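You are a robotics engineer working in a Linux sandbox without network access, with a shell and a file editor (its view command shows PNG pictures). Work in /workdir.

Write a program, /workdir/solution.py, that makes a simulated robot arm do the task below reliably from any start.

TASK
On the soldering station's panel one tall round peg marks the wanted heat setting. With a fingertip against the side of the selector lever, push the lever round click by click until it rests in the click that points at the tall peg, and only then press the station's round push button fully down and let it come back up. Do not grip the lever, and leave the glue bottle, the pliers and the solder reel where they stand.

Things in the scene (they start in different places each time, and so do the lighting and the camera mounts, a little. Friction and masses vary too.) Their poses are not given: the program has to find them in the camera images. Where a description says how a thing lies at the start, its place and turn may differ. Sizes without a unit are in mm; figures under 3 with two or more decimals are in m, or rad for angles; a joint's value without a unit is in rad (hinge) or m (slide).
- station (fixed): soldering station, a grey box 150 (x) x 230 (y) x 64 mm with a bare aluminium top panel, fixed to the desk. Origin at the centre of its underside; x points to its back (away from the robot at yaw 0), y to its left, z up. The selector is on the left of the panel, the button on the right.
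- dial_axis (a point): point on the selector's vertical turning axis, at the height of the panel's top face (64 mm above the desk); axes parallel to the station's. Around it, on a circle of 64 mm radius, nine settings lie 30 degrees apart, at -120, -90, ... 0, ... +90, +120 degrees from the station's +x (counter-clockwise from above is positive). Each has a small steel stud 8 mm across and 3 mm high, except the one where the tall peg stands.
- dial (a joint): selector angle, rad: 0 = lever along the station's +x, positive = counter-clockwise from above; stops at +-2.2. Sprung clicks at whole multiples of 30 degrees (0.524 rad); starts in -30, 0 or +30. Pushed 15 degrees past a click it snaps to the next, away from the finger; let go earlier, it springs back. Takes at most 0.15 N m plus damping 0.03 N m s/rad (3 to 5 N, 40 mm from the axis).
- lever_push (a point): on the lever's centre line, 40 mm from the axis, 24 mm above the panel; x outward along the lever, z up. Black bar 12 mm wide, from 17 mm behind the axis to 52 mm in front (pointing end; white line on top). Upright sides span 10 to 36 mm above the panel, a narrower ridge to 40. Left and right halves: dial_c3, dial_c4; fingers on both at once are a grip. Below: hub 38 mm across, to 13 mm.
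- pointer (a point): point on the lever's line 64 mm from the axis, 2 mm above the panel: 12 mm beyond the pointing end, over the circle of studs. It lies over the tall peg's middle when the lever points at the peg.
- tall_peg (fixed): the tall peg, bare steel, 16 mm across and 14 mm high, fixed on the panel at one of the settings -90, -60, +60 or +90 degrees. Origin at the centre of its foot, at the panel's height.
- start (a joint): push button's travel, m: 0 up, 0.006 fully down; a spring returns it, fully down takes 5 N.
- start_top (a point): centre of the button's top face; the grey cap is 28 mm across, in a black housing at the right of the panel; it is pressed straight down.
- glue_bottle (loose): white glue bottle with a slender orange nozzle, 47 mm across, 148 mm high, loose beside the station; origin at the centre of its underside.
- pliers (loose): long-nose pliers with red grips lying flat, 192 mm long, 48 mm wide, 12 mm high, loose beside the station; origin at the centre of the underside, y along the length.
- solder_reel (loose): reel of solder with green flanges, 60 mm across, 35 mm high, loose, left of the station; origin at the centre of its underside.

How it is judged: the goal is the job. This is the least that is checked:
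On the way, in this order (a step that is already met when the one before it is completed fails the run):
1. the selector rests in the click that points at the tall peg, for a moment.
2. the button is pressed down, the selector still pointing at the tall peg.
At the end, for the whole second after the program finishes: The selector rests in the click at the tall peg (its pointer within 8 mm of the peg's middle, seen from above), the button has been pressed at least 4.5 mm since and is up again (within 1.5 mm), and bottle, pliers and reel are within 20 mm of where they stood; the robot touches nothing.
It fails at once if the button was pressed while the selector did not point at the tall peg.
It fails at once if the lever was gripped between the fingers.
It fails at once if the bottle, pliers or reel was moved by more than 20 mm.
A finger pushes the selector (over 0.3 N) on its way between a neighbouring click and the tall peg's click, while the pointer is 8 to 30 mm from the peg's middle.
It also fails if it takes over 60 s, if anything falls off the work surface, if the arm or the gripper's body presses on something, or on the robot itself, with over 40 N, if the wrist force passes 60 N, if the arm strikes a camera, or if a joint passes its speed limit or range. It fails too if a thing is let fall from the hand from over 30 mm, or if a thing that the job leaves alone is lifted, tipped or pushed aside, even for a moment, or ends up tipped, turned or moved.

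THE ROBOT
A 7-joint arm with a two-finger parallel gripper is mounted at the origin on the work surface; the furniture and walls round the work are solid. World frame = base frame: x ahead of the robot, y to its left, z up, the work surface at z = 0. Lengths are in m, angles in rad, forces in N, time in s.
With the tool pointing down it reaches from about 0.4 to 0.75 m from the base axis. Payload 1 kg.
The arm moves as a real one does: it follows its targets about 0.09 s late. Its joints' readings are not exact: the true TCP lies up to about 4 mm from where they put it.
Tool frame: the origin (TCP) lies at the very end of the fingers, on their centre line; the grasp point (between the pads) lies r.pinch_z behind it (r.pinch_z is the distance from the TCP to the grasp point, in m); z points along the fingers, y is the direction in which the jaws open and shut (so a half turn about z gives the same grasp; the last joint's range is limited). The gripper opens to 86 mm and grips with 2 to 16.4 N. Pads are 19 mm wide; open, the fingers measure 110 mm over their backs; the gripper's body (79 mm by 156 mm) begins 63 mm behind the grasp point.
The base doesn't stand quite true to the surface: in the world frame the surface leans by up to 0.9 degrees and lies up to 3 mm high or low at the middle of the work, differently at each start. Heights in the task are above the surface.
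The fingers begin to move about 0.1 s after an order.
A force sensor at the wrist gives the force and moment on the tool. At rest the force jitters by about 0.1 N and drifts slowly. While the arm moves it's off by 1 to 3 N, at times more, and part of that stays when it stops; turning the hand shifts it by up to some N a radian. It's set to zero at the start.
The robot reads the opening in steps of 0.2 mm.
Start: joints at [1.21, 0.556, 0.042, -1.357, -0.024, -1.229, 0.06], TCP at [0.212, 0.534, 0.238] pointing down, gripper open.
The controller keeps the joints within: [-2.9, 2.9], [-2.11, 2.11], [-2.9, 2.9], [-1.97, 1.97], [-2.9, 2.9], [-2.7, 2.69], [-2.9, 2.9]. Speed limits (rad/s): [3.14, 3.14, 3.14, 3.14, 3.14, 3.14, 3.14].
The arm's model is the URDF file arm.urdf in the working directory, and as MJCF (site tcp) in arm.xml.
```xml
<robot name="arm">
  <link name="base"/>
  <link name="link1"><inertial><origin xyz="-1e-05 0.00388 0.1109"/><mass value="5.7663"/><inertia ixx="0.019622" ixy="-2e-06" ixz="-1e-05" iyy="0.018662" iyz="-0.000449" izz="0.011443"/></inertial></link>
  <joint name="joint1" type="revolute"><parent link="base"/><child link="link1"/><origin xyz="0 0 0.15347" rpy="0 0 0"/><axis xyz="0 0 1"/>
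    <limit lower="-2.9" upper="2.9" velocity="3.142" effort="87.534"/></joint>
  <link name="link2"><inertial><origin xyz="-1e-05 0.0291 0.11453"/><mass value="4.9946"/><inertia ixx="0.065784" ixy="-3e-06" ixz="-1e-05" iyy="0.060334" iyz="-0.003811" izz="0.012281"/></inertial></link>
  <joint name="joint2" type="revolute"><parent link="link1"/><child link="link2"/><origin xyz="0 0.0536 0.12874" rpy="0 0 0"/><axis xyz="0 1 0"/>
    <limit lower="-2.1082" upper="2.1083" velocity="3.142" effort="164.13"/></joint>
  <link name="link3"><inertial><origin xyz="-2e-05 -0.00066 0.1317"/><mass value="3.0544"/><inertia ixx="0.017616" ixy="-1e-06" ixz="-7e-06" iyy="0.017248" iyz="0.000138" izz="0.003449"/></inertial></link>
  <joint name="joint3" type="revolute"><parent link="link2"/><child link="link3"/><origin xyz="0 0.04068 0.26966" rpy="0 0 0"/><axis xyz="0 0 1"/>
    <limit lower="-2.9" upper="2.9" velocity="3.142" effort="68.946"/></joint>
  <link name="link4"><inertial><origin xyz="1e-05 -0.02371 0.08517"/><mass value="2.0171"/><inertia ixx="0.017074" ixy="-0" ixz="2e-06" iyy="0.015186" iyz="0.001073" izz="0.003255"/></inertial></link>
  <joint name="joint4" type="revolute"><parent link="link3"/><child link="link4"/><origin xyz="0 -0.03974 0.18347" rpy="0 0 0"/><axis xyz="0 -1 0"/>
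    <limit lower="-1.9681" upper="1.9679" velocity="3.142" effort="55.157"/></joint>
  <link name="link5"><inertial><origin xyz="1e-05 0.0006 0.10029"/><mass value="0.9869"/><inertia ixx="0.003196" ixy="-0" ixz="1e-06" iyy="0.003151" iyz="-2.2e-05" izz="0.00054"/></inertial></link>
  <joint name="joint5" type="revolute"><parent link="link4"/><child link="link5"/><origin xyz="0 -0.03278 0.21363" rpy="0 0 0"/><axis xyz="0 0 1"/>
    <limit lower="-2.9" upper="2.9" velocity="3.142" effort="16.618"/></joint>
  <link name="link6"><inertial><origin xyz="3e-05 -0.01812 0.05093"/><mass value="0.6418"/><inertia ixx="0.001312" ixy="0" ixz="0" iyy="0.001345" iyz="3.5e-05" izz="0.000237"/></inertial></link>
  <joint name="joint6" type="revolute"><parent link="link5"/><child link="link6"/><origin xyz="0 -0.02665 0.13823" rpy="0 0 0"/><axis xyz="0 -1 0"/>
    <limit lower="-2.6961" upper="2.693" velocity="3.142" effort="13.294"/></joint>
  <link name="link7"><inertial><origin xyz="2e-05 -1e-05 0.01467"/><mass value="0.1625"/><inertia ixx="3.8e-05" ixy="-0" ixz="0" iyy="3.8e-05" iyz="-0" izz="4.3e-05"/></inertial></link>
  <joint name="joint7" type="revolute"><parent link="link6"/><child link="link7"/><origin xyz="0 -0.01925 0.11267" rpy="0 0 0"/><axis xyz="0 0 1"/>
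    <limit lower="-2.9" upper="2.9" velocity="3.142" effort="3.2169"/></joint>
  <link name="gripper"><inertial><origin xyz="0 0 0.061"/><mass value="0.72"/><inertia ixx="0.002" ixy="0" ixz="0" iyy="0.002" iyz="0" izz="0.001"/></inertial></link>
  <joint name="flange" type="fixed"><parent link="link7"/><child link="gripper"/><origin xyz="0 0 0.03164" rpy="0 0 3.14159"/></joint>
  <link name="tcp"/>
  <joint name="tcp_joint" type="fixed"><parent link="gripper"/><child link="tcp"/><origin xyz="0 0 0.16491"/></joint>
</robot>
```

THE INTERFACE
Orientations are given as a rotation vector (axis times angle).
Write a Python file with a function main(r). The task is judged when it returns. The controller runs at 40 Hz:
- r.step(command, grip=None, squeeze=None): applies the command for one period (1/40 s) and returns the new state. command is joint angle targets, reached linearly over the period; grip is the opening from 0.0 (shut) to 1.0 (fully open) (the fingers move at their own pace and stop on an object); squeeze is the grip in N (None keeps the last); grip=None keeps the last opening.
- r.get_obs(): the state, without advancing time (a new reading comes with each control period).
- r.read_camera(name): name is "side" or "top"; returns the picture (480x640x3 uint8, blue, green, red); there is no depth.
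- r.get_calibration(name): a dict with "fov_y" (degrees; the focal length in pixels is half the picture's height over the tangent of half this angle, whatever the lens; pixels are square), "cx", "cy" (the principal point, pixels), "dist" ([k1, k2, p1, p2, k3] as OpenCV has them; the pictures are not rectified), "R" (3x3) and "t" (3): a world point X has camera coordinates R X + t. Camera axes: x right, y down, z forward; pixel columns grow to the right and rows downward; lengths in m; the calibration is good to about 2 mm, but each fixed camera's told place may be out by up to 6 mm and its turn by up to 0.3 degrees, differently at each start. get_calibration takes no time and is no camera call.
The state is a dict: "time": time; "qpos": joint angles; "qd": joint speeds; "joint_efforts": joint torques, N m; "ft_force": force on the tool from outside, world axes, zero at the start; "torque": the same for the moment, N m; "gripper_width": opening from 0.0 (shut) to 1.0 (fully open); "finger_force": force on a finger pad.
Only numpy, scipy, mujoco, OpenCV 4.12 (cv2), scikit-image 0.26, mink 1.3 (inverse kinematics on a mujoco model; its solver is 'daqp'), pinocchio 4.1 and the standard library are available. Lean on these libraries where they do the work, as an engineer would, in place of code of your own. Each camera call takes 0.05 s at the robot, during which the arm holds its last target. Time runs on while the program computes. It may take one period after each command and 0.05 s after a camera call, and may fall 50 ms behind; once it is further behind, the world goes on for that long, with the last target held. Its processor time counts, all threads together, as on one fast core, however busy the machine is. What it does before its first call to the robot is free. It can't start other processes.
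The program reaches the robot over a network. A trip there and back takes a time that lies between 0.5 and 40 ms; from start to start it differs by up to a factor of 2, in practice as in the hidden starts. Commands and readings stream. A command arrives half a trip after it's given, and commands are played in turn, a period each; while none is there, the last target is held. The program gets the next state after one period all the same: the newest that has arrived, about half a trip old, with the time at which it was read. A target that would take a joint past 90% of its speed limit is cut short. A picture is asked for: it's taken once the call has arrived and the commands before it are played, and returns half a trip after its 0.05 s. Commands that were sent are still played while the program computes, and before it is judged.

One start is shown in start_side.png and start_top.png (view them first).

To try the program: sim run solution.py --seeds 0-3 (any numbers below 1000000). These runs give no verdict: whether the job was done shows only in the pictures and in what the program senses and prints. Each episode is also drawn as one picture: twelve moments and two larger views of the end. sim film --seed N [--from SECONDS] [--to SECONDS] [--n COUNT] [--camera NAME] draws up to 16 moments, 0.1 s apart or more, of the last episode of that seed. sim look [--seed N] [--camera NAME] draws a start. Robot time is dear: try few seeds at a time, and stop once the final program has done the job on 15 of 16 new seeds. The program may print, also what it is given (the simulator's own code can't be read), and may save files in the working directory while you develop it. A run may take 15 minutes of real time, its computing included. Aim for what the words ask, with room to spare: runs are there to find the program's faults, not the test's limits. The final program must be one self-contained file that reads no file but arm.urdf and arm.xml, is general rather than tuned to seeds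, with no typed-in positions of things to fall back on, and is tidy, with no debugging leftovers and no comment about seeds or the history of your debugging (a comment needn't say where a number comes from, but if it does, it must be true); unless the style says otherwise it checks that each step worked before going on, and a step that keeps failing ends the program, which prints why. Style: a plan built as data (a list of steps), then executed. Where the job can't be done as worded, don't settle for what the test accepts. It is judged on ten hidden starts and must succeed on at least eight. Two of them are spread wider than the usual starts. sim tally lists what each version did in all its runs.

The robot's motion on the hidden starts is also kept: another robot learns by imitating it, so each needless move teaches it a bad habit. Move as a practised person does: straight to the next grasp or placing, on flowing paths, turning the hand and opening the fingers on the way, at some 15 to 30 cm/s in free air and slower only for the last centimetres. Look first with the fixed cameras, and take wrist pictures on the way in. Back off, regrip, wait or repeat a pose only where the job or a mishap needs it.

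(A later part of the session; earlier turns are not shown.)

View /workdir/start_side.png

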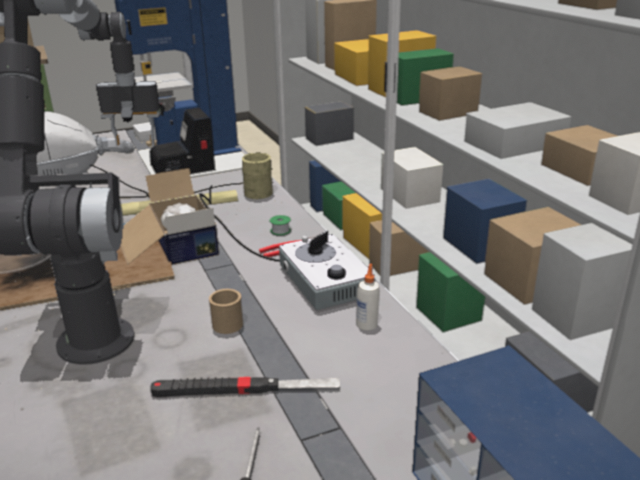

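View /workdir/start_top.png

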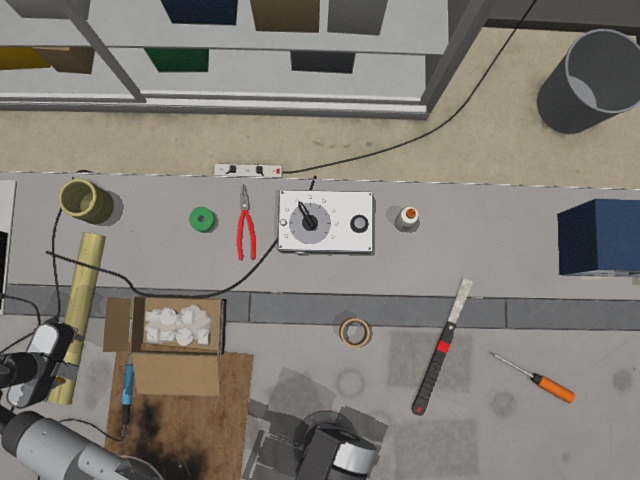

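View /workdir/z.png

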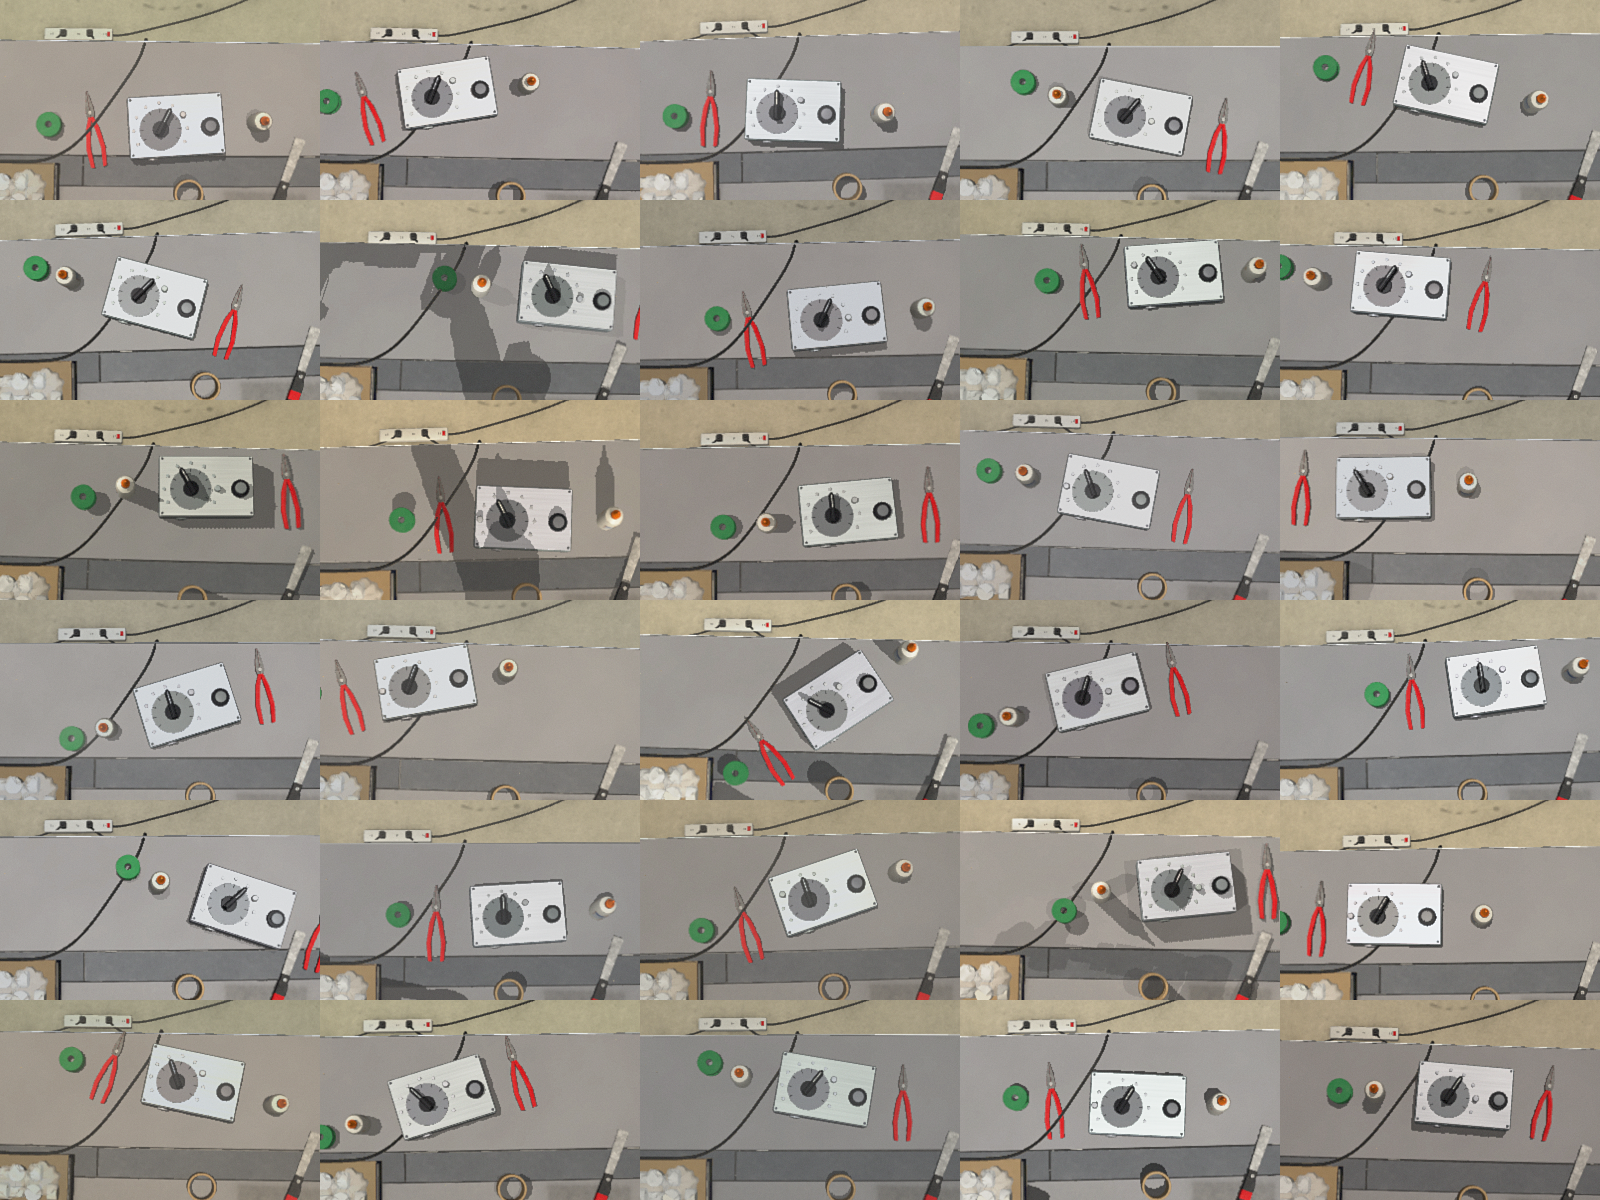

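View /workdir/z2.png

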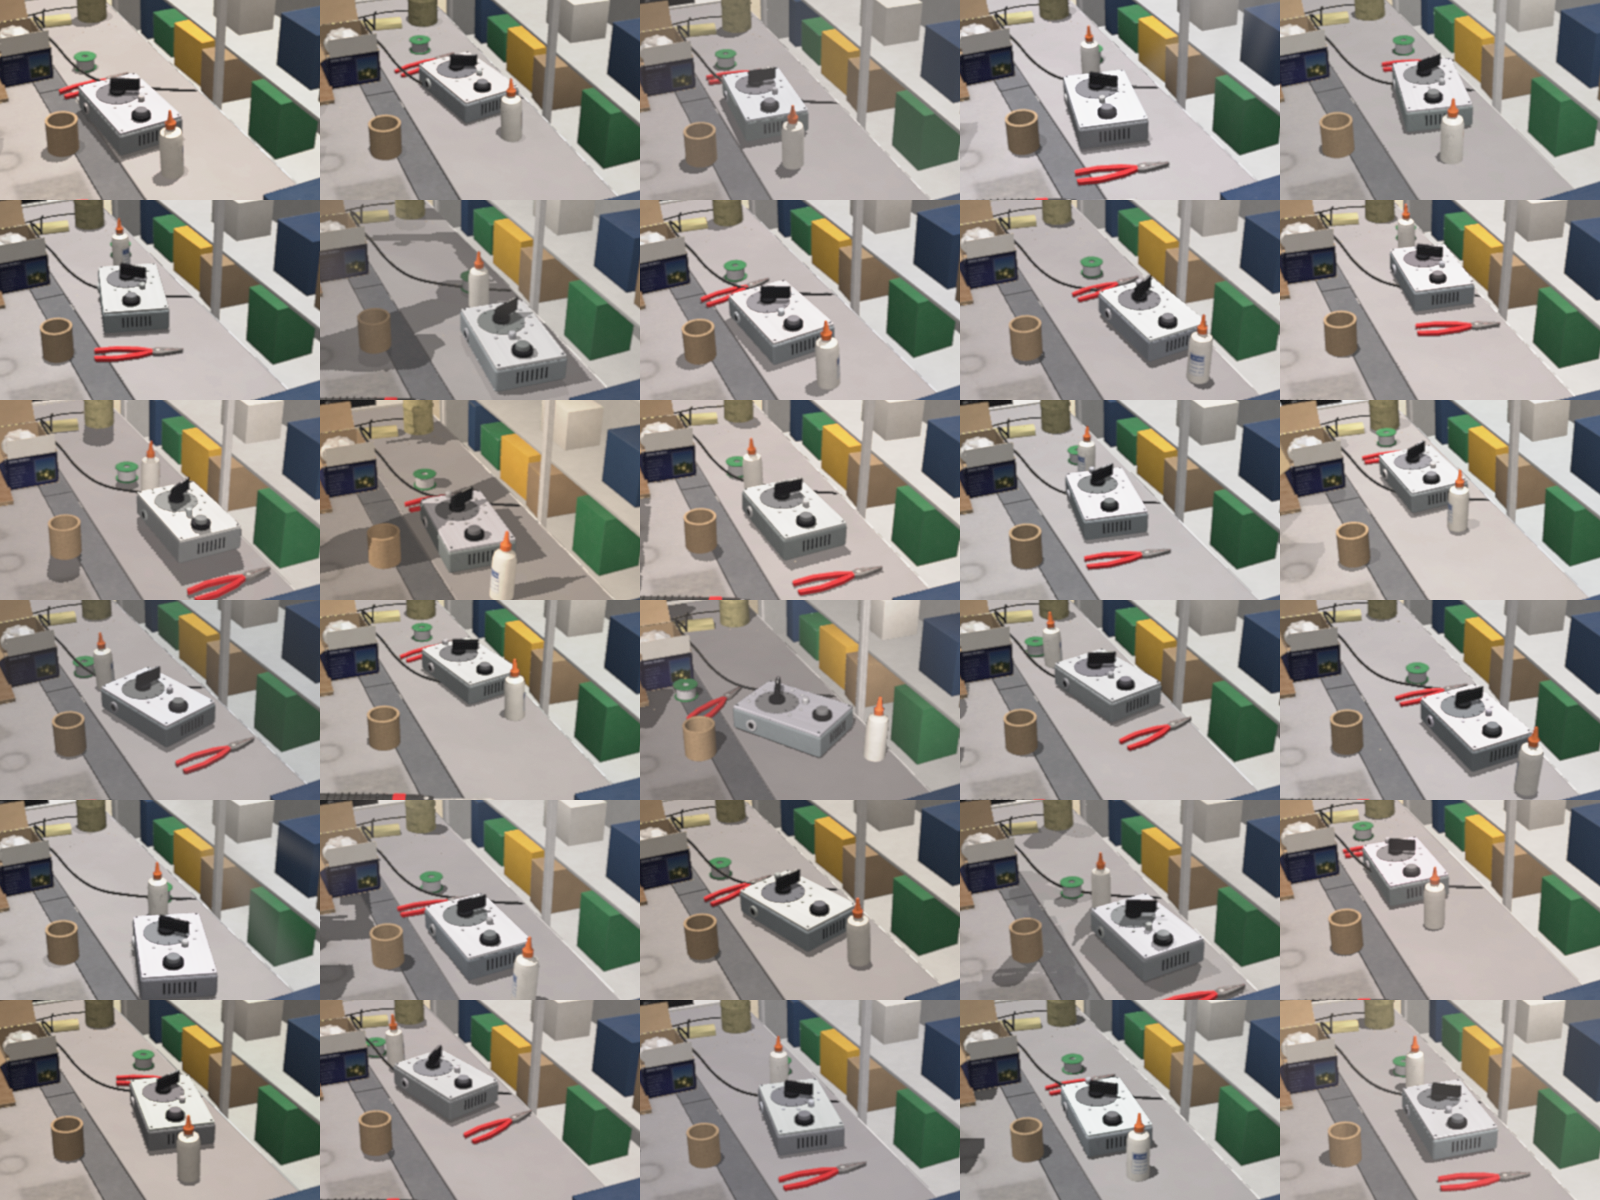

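```bash
cd /workdir; ls data | head -80 | wc -l; cat > rect.py <<'E'
import cv2,pickle,numpy as np
def proj(c,P):
    f=240/np.tan(np.radians(c['fov_y'])/2)
    X=P@c['R'].T+c['t']; x=X[...,:2]/X[...,2:]
    r2=(x**2).sum(-1,keepdims=True)
    return x*(1+c['dist'][0]*r2)*f+[c['cx'],c['cy']]
if __name__=="__main__":
  rows=[]
  for s in range(6):
    d=pickle.load(open(f'data/s{s}.pkl','rb'))
    row=[]
    for n in('top','side'):
        im,c=d[n]
        print(n,-c['R'].T@c['t'])
        xs=.72-np.arange(400)*.001; ys=.3-np.arange(600)*.001
        P=np.stack([*np.meshgrid(xs,ys,indexing='ij'),np.full((400,600),.064)],-1)
        uv=proj(c,P).astype(np.float32)
        row.append(cv2.remap(im,uv,None,cv2.INTER_CUBIC))
    rows.append(cv2.vconcat(row))
  cv2.imwrite('z.png',cv2.vconcat([cv2.hconcat(rows[:3]),cv2.hconcat(rows[3:])]))
E
python rect.py
```

View /workdir/z.png

```text
66
top [0.36912002 0.03958164 1.38211392]
side [-0.00199976 -1.19460909  0.81497575]
top [0.35254842 0.03755188 1.38775092]
side [-0.02946481 -1.20679772  0.77704132]
top [0.33451801 0.01626092 1.40820068]
side [-0.00910488 -1.20860536  0.78799892]
top [0.33261185 0.0244423  1.39943589]
side [-0.04183265 -1.20620246  0.78374626]
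top [0.36630337 0.04030253 1.38129195]
side [-0.01588441 -1.1918507   0.81913836]
top [0.3289672  0.01870775 1.40619996]
side [-9.12420711e-04 -1.21558884e+00  7.76869700e-01]
```

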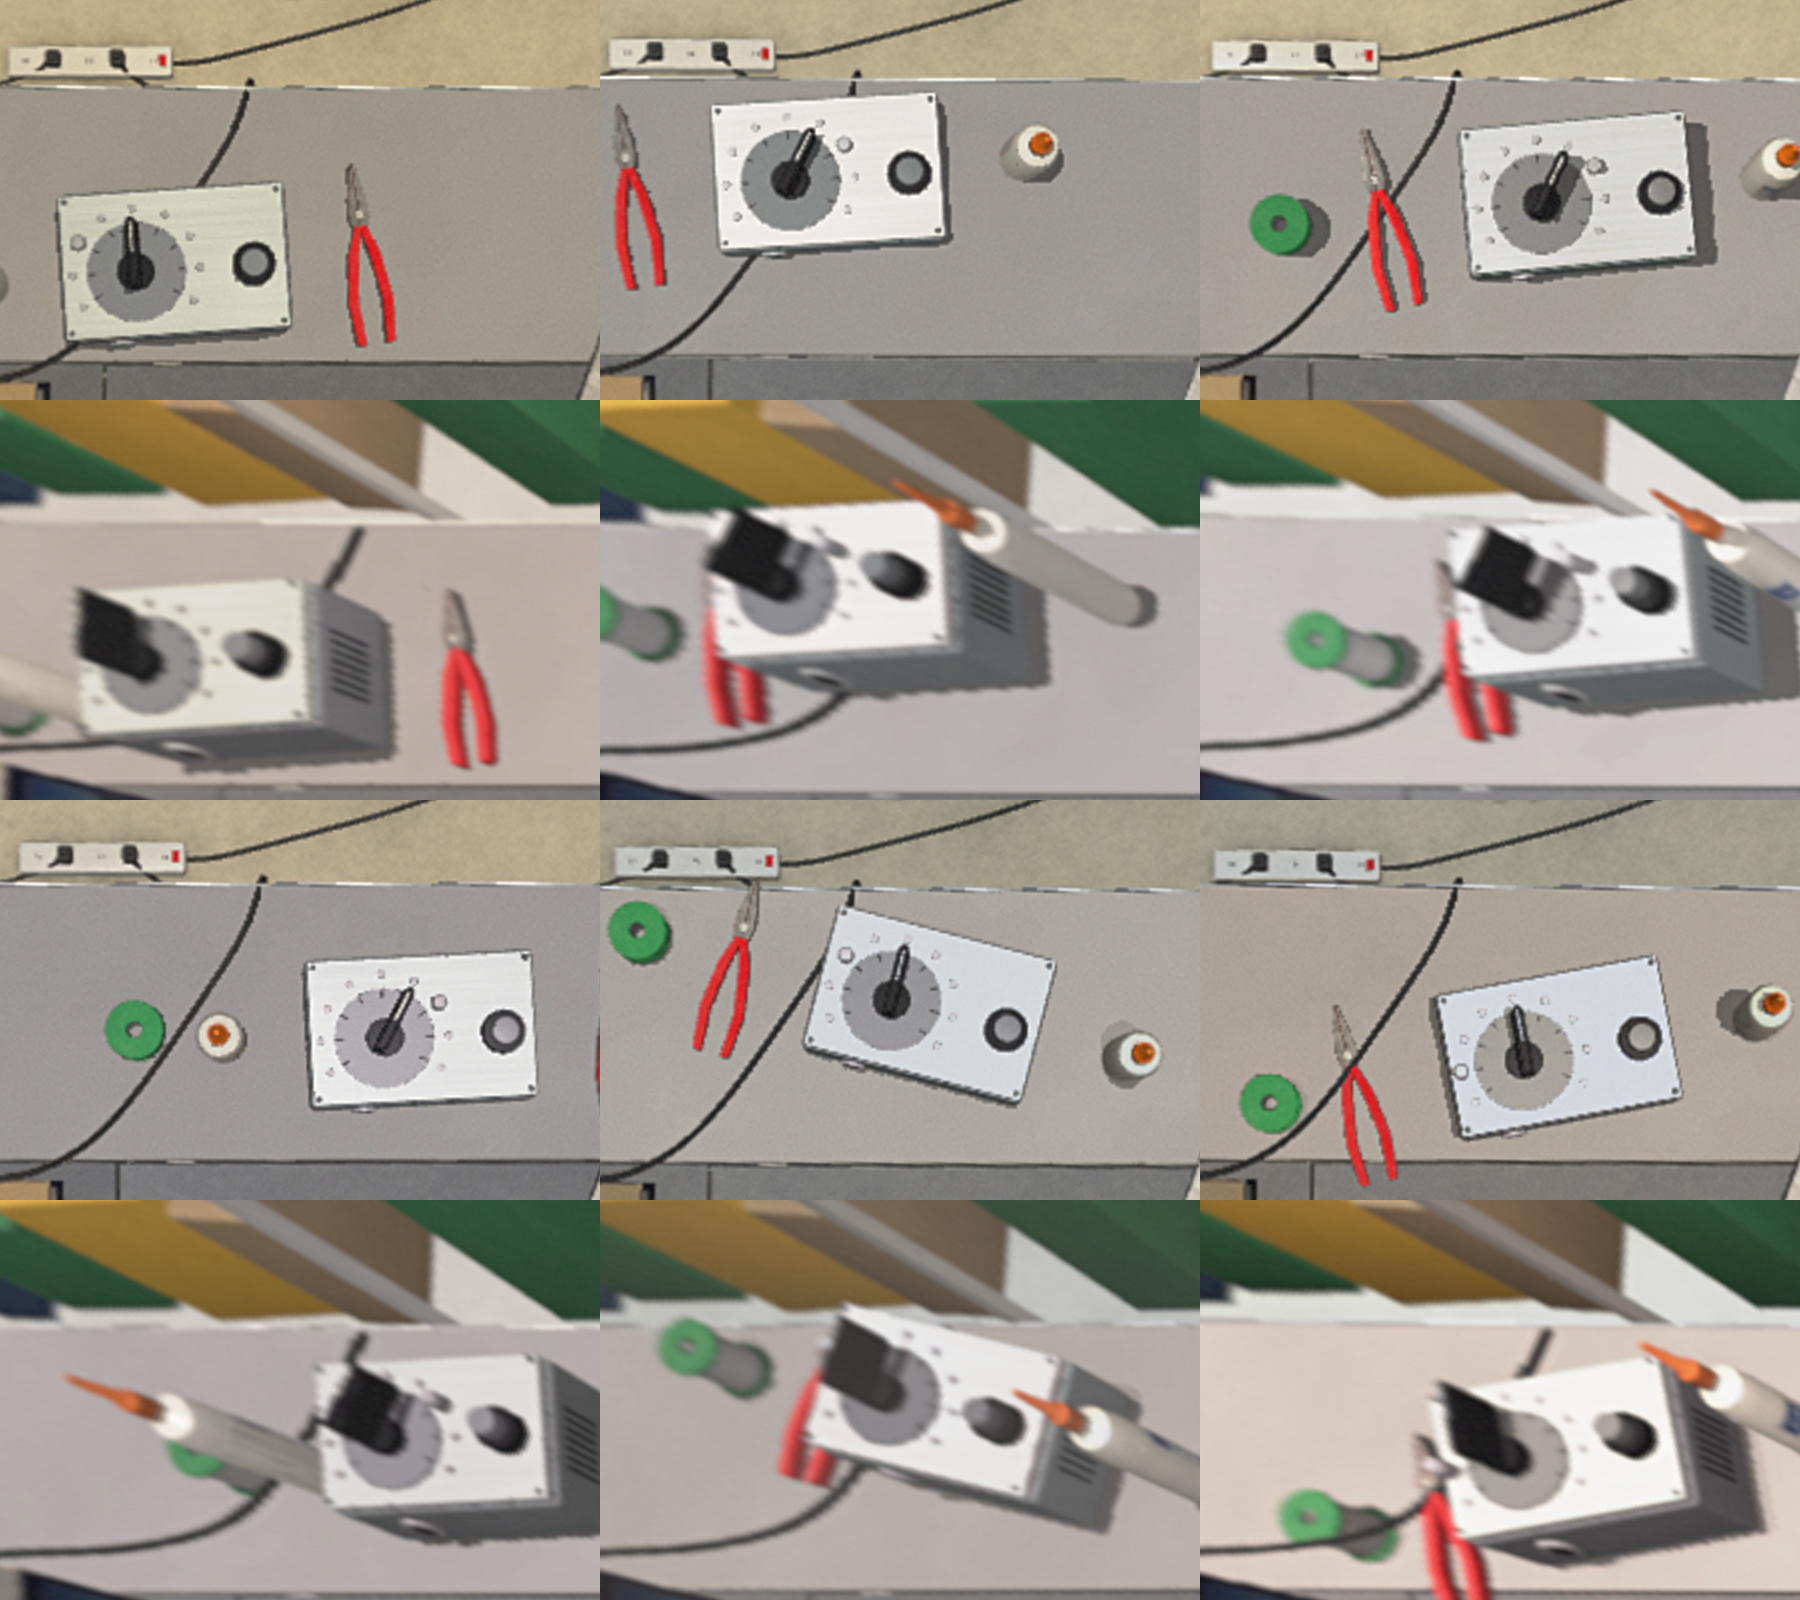

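```bash
cd /workdir; cat > per.py <<'E'
import cv2, numpy as np
from scipy.ndimage import map_coordinates, gaussian_filter1d
from scipy.optimize import least_squares
PANEL_Z=.064; PANEL_HALF=np.array([.072,.112]); DIAL=np.array([-.005,.042,0]); BUTTON=np.array([-.005,-.076,0]); DISC_R=.05
def rot_z(a):
    c,s=np.cos(a),np.sin(a); return np.array([[c,-s,0],[s,c,0],[0,0,1]])
def heading(a):
    a=np.asarray(a,float); return np.stack([np.cos(a),np.sin(a),0*a],-1)
class View:
    def __init__(s,im,c):
        s.im=im; s.grey=cv2.cvtColor(im,cv2.COLOR_BGR2GRAY).astype(np.float32)
        s.R,s.t=c['R'],c['t']; s.f=240/np.tan(np.radians(c['fov_y'])/2); s.c=np.array([c['cx'],c['cy']]); s.dist=c['dist']; s.eye=-s.R.T@s.t
    def project(s,P):
        X=P@s.R.T+s.t; x=X[...,:2]/X[...,2:]; r2=(x**2).sum(-1,keepdims=True)
        return x*(1+s.dist[0]*r2)*s.f+s.c
    def sample(s,P):
        uv=s.project(P); return map_coordinates(s.grey,[uv[...,1],uv[...,0]],order=1,mode='nearest')
def place(pose,P): return P@rot_z(pose[2]).T+[pose[0],pose[1],PANEL_Z]
def grid(xs,ys,z): 
    X,Y=np.meshgrid(xs,ys,indexing='ij'); return np.stack([X,Y,np.full_like(X,z)],-1)
def coarse(v):
    st=.004; G=grid(np.arange(.15,.9,st),np.arange(-.55,.55,st),PANEL_Z)
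    im=cv2.GaussianBlur(np.log(v.sample(G)+20),(0,0),.8)
    n=36; k=np.arange(-n,n+1)*st; T=grid(k,k,0); best=(-1,)
    for yaw in np.radians(np.arange(-72,73,4)):
        P=T@rot_z(yaw); t=np.full(P.shape[:2],140,np.float32)
        e=(np.abs(P[...,:2])-PANEL_HALF).max(-1); t[e<0]=210
        d=np.linalg.norm(P-DIAL,axis=-1); b=np.linalg.norm(P-BUTTON,axis=-1)
        t[d<DISC_R]=140; t[d<.019]=35; t[b<.022]=35; t[b<.014]=140
        sc=cv2.matchTemplate(im,cv2.GaussianBlur(np.log(t+20),(0,0),.8),cv2.TM_CCOEFF_NORMED,mask=(e<.008).astype(np.float32))
        i,j=np.unravel_index(np.argmax(np.nan_to_num(sc,posinf=0)),sc.shape)
        if sc[i,j]>best[0]: best=(sc[i,j],np.array([*G[i+n,j+n,:2],yaw]))
    return best
def outline(half,dial,R):
    P=[];N=[]
    for ax in (0,1):
        for sg in (-1,1):
            for u in np.linspace(-.85,.85,16):
                p=np.zeros(3); p[ax]=sg*half[ax]; p[1-ax]=u*half[1-ax]; n=np.zeros(3); n[ax]=-sg; P.append(p);N.append(n)
    h=heading(np.radians(np.arange(3.75,360,7.5)))
    return np.vstack([P,dial+R*h]),np.vstack([N,h])
def edges(v,pose,P,N,reach):
    W=place(pose,P); Nw=N@rot_z(pose[2]).T; s=np.arange(-reach,reach+1e-6,.00025)
    pr=v.sample(W[:,None]+s[:,None]*Nw[:,None]); g=gaussian_filter1d(pr,5,axis=1,order=1,mode='nearest')
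    return W+s[g.argmax(1)][:,None]*Nw,Nw
def refine(v,pose,reaches=(.012,.007,.007)):
    P,N=outline(PANEL_HALF,DIAL,DISC_R)
    for re in reaches:
        E,Nw=edges(v,pose,P,N,re)
        f=least_squares(lambda p:((place(p,P)-E)*Nw).sum(1)*1e3,pose,loss='cauchy',x_scale=[.001,.001,.01]); pose=f.x
    return pose,np.mean(np.abs(f.fun)<2)
E
cat > t1.py <<'E'
from per import *; import pickle,time
rows=[]
for s in range(6):
    d=pickle.load(open(f'data/s{s}.pkl','rb')); v=View(*d['top']); w=View(*d['side'])
    t=time.process_time(); sc,p=coarse(v); p,q=refine(v,p); p2,q2=refine(w,p,(.025,.012,.008,.008)); print(s,sc,p.round(4),q,(p2-p).round(4),q2,time.process_time()-t)
    P,N=outline(PANEL_HALF,DIAL,DISC_R); E,Nw=edges(v,p,P,N,.007)
    f=least_squares(lambda x:((place(x[:3],outline(x[3:5],np.r_[x[5:7],0],x[7])[0])-E)*Nw).sum(1)*1e3,np.r_[p,PANEL_HALF,DIAL[:2],DISC_R],loss='cauchy'); print('  ',f.x[3:].round(4))
    h=heading(np.radians(np.arange(0,360,10)))
    for z,R,sg in((.006,.022,1),(.022,.013,-1)):
        E,Nw=edges(v,p,BUTTON+[0,0,z]+R*h,sg*h,.005)
        print('   btn',least_squares(lambda x:((place(p,np.r_[x[:2],z]+x[2]*h)-E)*Nw).sum(1)*1e3,np.r_[BUTTON[:2],R]).x.round(4))
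    b=place(p2,BUTTON); vd=b-w.eye; el=np.arctan2(-vd[2],np.hypot(*vd[:2])); vd/=np.linalg.norm(vd); u=np.cross(vd,[0,0,1]);u/=np.linalg.norm(u); up=np.cross(u,vd); print('   el',np.degrees(el))
    k=np.arange(-250,250)*.0002; G=b+k[None,:,None]*u-k[:,None,None]*up
    im=cv2.remap(w.im,w.project(G).astype(np.float32),None,cv2.INTER_CUBIC)
    for z in range(0,35,5): y=int(250-z*5*np.cos(el)); cv2.line(im,(245,y),(255,y),(0,0,255))
    rows.append(im)
cv2.imwrite('z.png',cv2.vconcat([cv2.hconcat(rows[:3]),cv2.hconcat(rows[3:])]))
c=d['top'][1]; ims=[]
for s in range(100,130):
    v=View(cv2.imread(f'data/look_top_{s}.png'),c); sc,p=coarse(v); p,q=refine(v,p); print(s,round(sc,2),p.round(3),round(q,2))
    k=-np.arange(-130,130)*.00065; ims.append(cv2.remap(v.im,v.project(place(p,grid(k[:190],k,0)+DIAL)).astype(np.float32),None,cv2.INTER_CUBIC))
cv2.imwrite('z2.png',cv2.vconcat([cv2.hconcat(ims[i:i+5]) for i in range(0,30,5)]))
E
python t1.py
```

View /workdir/z.png

View /workdir/z2.png

```text
0 0.9041195 [0.4578 0.1234 0.0911] 0.6696428571428571 [ 0.0054 -0.0156 -0.027 ] 0.6964285714285714 0.24632174899999992
   [ 0.0712  0.1113 -0.0078  0.038   0.05  ]
   btn [-0.0084 -0.0764  0.0217]
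   btn [-0.008 -0.077  0.013]
   el 29.794968227149074
1 0.8761042 [0.549  0.0721 0.0643] 0.6607142857142857 [-0.0071 -0.0012 -0.0036] 0.6607142857142857 0.24707739000000006
   [ 0.0717  0.1121 -0.0072  0.0377  0.0499]
   btn [-0.0074 -0.0797  0.0217]
   btn [-0.0075 -0.0795  0.0127]
   el 28.191100438549363
2 0.8464647 [ 0.5267 -0.0816  0.1055] 0.5892857142857143 [-0.0015  0.0084 -0.0191] 0.6696428571428571 0.2608709600000001
   [ 0.0715  0.1117 -0.0075  0.037   0.0503]
   btn [-0.0081 -0.0771  0.0223]
   btn [-0.0082 -0.076   0.0131]
   el 31.37989574819968
3 0.8860993 [ 0.4914 -0.1221  0.0554] 0.6785714285714286 [-0.0023 -0.009  -0.0041] 0.6339285714285714 0.26002632000000014
   [ 0.0713  0.1114 -0.0078  0.0379  0.05  ]
   btn [-0.0076 -0.079   0.022 ]
   btn [-0.0076 -0.0791  0.0125]
   el 32.47666834617145
4 0.9115763 [ 0.5153 -0.0321 -0.2419] 0.6875 [ 0.0048  0.0004 -0.0003] 0.7767857142857143 0.24359735999999987
   [ 0.0713  0.1112 -0.0072  0.038   0.0499]
   btn [-0.0074 -0.0767  0.0218]
   btn [-0.0072 -0.0766  0.0128]
   el 32.1285568078276
5 0.87673044 [ 0.4732 -0.0604  0.1853] 0.5535714285714286 [-0.0005  0.0013 -0.0035] 0.5982142857142857 0.24842869000000034
   [ 0.071   0.1108 -0.0073  0.0377  0.0499]
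   btn [-0.0064 -0.0784  0.022 ]
   btn [-0.0066 -0.0787  0.0126]
   el 31.06116197889274
100 0.85 [ 0.427 -0.014  0.065] 0.61
101 0.9 [0.511 0.102 0.158] 0.63
102 0.82 [ 0.466  0.043 -0.052] 0.7
103 0.89 [ 0.449 -0.024 -0.216] 0.68
104 0.88 [ 0.528  0.009 -0.231] 0.62
105 0.86 [ 0.497  0.038 -0.281] 0.66
106 0.91 [ 0.498 -0.187 -0.122] 0.67
107 0.9 [ 0.451 -0.062  0.077] 0.71
108 0.89 [ 0.554 -0.107  0.061] 0.63
109 0.86 [ 0.53   0.119 -0.097] 0.69
110 0.87 [ 0.522 -0.087 -0.018] 0.68
111 0.86 [ 0.443 -0.079 -0.06 ] 0.65
112 0.9 [ 0.46  -0.089  0.073] 0.69
113 0.89 [ 0.512  0.052 -0.205] 0.69
114 0.86 [0.524 0.163 0.001] 0.65
115 0.92 [ 0.478 -0.039  0.275] 0.68
116 0.89 [0.538 0.156 0.162] 0.65
117 0.93 [ 0.49  -0.067  0.558] 0.75
118 0.91 [0.513 0.077 0.238] 0.67
119 0.85 [ 0.535 -0.111  0.121] 0.68
120 0.85 [ 0.471 -0.177 -0.335] 0.7
121 0.88 [ 0.456 -0.069  0.063] 0.65
122 0.88 [ 0.509 -0.031  0.312] 0.66
123 0.88 [ 0.522 -0.136  0.079] 0.62
124 0.86 [ 0.46   0.137 -0.03 ] 0.72
125 0.88 [ 0.532 -0.055 -0.227] 0.74
126 0.89 [0.501 0.117 0.286] 0.57
127 0.91 [ 0.516 -0.035 -0.183] 0.71
128 0.93 [ 0.478 -0.019 -0.043] 0.68
129 0.89 [ 0.501 -0.034 -0.1  ] 0.66
```

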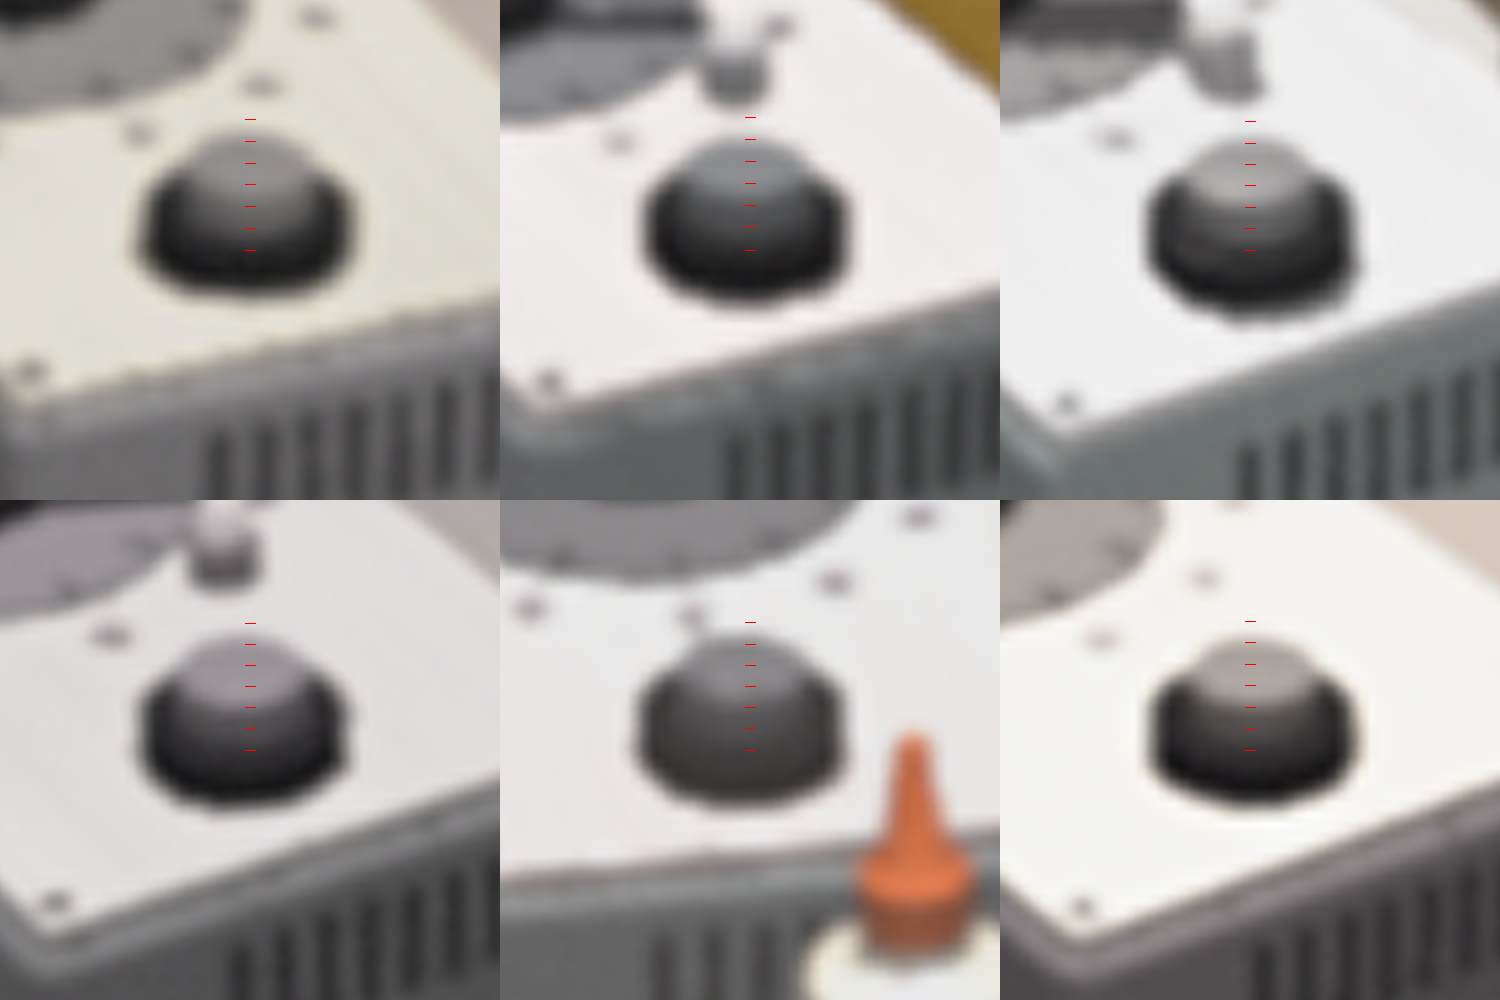

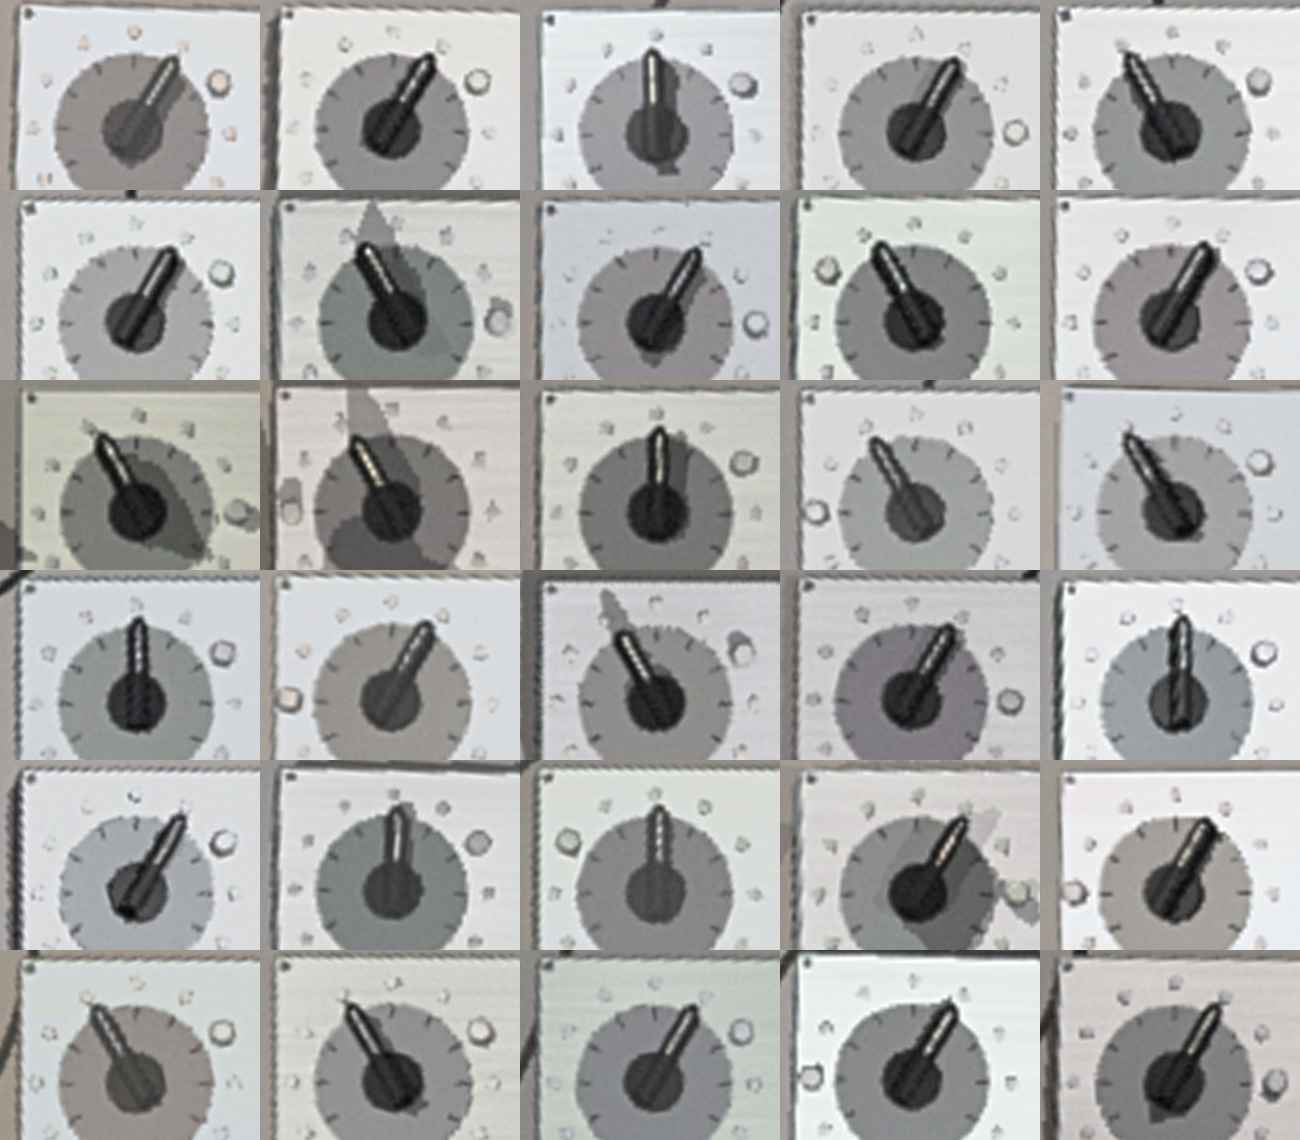

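```bash
cd /workdir; sed -i 's/\[.072,.112\]/[.0713,.1113]/; s/\[-.005,.042,0\]/[-.0075,.038,0]/; s/\[-.005,-.076,0\]/[-.0075,-.078,0]/' per.py
cat >> per.py <<'E'
def peg_scores(v,p):
    out=[]; h=heading(np.radians(np.arange(0,360,15)))
    for k in (-3,-2,2,3):
        c=place(p,DIAL+.064*heading(k*np.pi/6)+[0,0,.014]); best=-9
        for sh in grid(*[np.array([-.001,0,.001])]*2,0).reshape(-1,3):
            ring=lambda rs: np.log(v.sample(c+sh+np.array(rs)[:,None,None]*h))
            top=ring([.002,.0035,.005]); rim=ring([.0075,.0085,.0095]).min(0)
            best=max(best,np.sort(top.min(0)-rim)[:16].mean())
        out.append(best)
    return np.array(out)
def lever_scores(v,p):
    out=[]
    L=np.array([[x,y,z] for x in np.linspace(.024,.046,8) for y in (-.0045,.0045) for z in (.016,.024,.032)])
    for k in range(-4,5): out.append(v.sample(place(p,DIAL+L@rot_z(k*np.pi/6).T)).mean())
    return np.array(out)
E
python t1.py | head -30
cat > t2.py <<'E'
from per import *; import pickle
np.set_printoptions(suppress=True,linewidth=200)
for s in range(6):
    d=pickle.load(open(f'data/s{s}.pkl','rb')); v=View(*d['top']); w=View(*d['side'])
    p,q=refine(v,coarse(v)[1]); p2,q2=refine(w,p,(.025,.012,.008,.008))
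    print(s,peg_scores(v,p).round(2),lever_scores(v,p).round(),lever_scores(w,p2).round())
for s in range(100,130):
    v=View(cv2.imread(f'data/look_top_{s}.png'),d['top'][1]); p,q=refine(v,coarse(v)[1]); print(s,round(q,2),peg_scores(v,p).round(2),lever_scores(v,p).round())
import mujoco
m=mujoco.MjModel.from_xml_path('arm.xml');D=mujoco.MjData(m);D.qpos=d['obs']['qpos'];mujoco.mj_forward(m,D);print(D.site_xpos,D.site_xmat.reshape(3,3))
cv2.imwrite('z.png',cv2.hconcat([cv2.resize(cv2.imread(f'data/look_side_{s}.png')[40:190,70:200],None,fx=6,fy=6,interpolation=cv2.INTER_CUBIC) for s in (100,103)]))
E
python t2.py
```

View /workdir/z.png

```text
0 0.9193195 [0.4586 0.1264 0.066 ] 0.9910714285714286 [ 0.0054 -0.0168 -0.0037] 0.6964285714285714 0.25843695999999994
   [ 0.0712  0.1112 -0.0077  0.038   0.0499]
   btn [-0.0079 -0.0796  0.0219]
   btn [-0.0072 -0.0802  0.0131]
   el 29.812083977474217
1 0.9087101 [0.5494 0.0722 0.0604] 0.9821428571428571 [-0.007   0.0033 -0.0116] 0.6517857142857143 0.2536308599999999
   [ 0.0718  0.1121 -0.0072  0.0376  0.0501]
   btn [-0.0079 -0.0807  0.0219]
   btn [-0.008  -0.0802  0.0132]
   el 28.170869014105314
2 0.8935496 [ 0.5275 -0.0779  0.0868] 0.9553571428571429 [-0.0021  0.0086 -0.019 ] 0.5535714285714286 0.24741305000000002
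   [ 0.0714  0.1117 -0.0077  0.0371  0.0503]
   btn [-0.008  -0.0807  0.0222]
   btn [-0.008  -0.0798  0.0133]
   el 31.38017466702042
3 0.8967834 [ 0.4919 -0.1216  0.0512] 0.9821428571428571 [-0.0025 -0.0087 -0.0011] 0.8125 0.25687101999999995
   [ 0.0713  0.1114 -0.0075  0.0378  0.0502]
   btn [-0.0079 -0.0799  0.0222]
   btn [-0.0081 -0.0801  0.0127]
   el 32.527744952816285
4 0.9122653 [ 0.5172 -0.0293 -0.2547] 0.9732142857142857 [ 0.004  -0.0002  0.0095] 0.7142857142857143 0.25389858899999984
   [ 0.0712  0.1111 -0.0072  0.038   0.0499]
   btn [-0.0076 -0.08    0.0217]
   btn [-0.0075 -0.0798  0.0129]
   el 32.1285341609049
5 0.8856633 [ 0.4738 -0.0589  0.1824] 0.9910714285714286 [0.0002 0.0051 0.0035] 0.5 0.24284529
   [ 0.071   0.1108 -0.0073  0.0376  0.05  ]
   btn [-0.0071 -0.0798  0.0221]
   btn [-0.0073 -0.0802  0.0127]
   el 31.008055565356518
0 [-0.27 -0.16  0.   -0.13] [134. 133. 132. 129.  46. 129. 136. 134. 132.] [ 47.  62.  72.  61.  37.  78. 109. 140. 183.]
1 [-0.14 -0.02 -0.1  -0.06] [136. 134. 113.  56. 141. 146. 141. 136. 136.] [ 39.  49.  49.  33.  83. 125. 108. 140. 187.]
2 [-0.2   0.13 -0.12 -0.09] [135. 126.  89.  55. 144. 141. 139. 139. 140.] [ 42.  55.  61.  35.  88. 142. 132. 147. 199.]
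3 [-0.14  0.01 -0.17 -0.18] [167. 165. 174.  65. 171. 169. 169. 174. 176.] [ 49.  61.  47.  33.  88. 137. 136. 126. 164.]
4 [-0.08 -0.08  0.07 -0.08] [150. 147. 148. 148.  53. 152. 146. 148. 150.] [ 81.  66.  78.  66.  56.  91. 115. 124. 169.]
5 [-0.14 -0.06 -0.12  0.11] [163. 162. 163. 161.  59. 153. 161. 161. 165.] [ 45.  84.  92.  85.  35. 100. 158. 162. 177.]
100 0.98 [-0.11  0.03 -0.06 -0.09] [145. 145. 127.  83. 146. 148. 146. 146. 145.]
101 0.99 [-0.08  0.11 -0.11 -0.05] [144. 142. 134.  51. 144. 151. 149. 142. 140.]
102 0.96 [-0.09  0.   -0.09 -0.11] [154. 155. 155. 136.  77. 163. 161. 158. 156.]
103 0.98 [ 0.11 -0.12 -0.04 -0.06] [149. 147. 138.  48. 146. 149. 149. 148. 148.]
104 0.6 [-0.08 -0.07 -0.18 -0.16] [152. 149. 149. 148. 149.  58. 144. 149. 147.]
105 0.98 [-0.09  0.1  -0.1  -0.08] [168. 167. 145.  56. 166. 167. 169. 165. 164.]
106 0.87 [ 0.1  -0.15 -0.15 -0.1 ] [123. 128. 137. 128.  95.  74. 122. 127. 129.]
107 0.98 [ 0.16 -0.04 -0.04 -0.04] [140. 141. 131.  49. 143. 141. 141. 141. 142.]
108 0.76 [-0.15 -0.14  0.   -0.19] [125. 126. 129. 137. 132.  69. 127. 131. 133.]
109 0.68 [-0.04 -0.08 -0.07 -0.11] [148. 149. 131.  64. 144. 150. 156. 152. 146.]
110 0.96 [ 0.03 -0.11 -0.08 -0.15] [ 84. 105. 116. 118. 110.  70. 120. 120. 123.]
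111 0.69 [-0.2  -0.17 -0.12  0.03] [119. 118. 118. 113.  90.  68. 120. 118.  88.]
112 0.96 [-0.17  0.05 -0.22 -0.17] [115. 116. 120.  98.  44. 116. 116. 118. 118.]
113 0.97 [-0.07 -0.07 -0.05  0.13] [161. 158. 155. 155. 154.  81. 161. 158. 156.]
114 0.88 [-0.04  0.13 -0.03 -0.  ] [155. 159. 160. 160. 151.  55. 167. 163. 159.]
115 0.98 [-0.12  0.05 -0.18 -0.08] [143. 144. 145. 143.  48. 146. 146. 147. 149.]
116 0.56 [-0.01 -0.03 -0.1   0.17] [149. 149. 140.  78. 145. 152. 154. 149. 145.]
117 0.99 [-0.06  0.13 -0.16 -0.14] [140. 143. 143. 142. 137.  46. 136. 140. 141.]
118 0.98 [ 0.05 -0.2  -0.1  -0.11] [124. 122. 112.  45. 126. 129. 128. 123. 124.]
119 0.97 [-0.07  0.13 -0.06 -0.07] [152. 154. 156. 158.  73. 152. 156. 157. 160.]
120 0.96 [-0.04  0.13 -0.04 -0.06] [166. 164. 164.  72. 171. 166. 165. 167. 168.]
121 0.93 [-0.24 -0.05 -0.19 -0.17] [128. 129. 131. 123.  89. 131. 128. 129. 129.]
122 0.81 [-0.15 -0.17  0.06 -0.18] [133. 133. 134. 131.  88. 135. 134. 135. 136.]
123 0.84 [ 0.15 -0.11 -0.11 -0.16] [100.  97.  93.  57. 132. 135. 137. 136. 139.]
124 0.98 [-0.1  -0.11 -0.09  0.06] [163. 163. 144.  74. 154. 164. 165. 164. 158.]
125 0.96 [-0.08  0.17 -0.12 -0.1 ] [143. 142. 142. 146. 146.  73. 142. 142. 143.]
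126 0.53 [-0.09  0.18 -0.07 -0.17] [139. 142. 142. 144. 140.  55. 142. 144. 145.]
127 0.83 [-0.09  0.09 -0.09 -0.04] [136. 134. 131.  59. 138. 139. 134. 133. 134.]
128 0.71 [-0.27 -0.16 -0.29  0.05] [138. 137. 135.  46. 136. 139. 135. 135. 136.]
129 0.78 [ 0.02 -0.17 -0.2  -0.13] [127. 125. 121.  49. 131. 130. 127. 123. 124.]
[[0.21070093 0.53453218 0.23261222]] [[ 0.36823337  0.92971454 -0.00592131]
 [ 0.92967944 -0.36827314 -0.00842806]
 [-0.01001635 -0.00240143 -0.99994695]]
```

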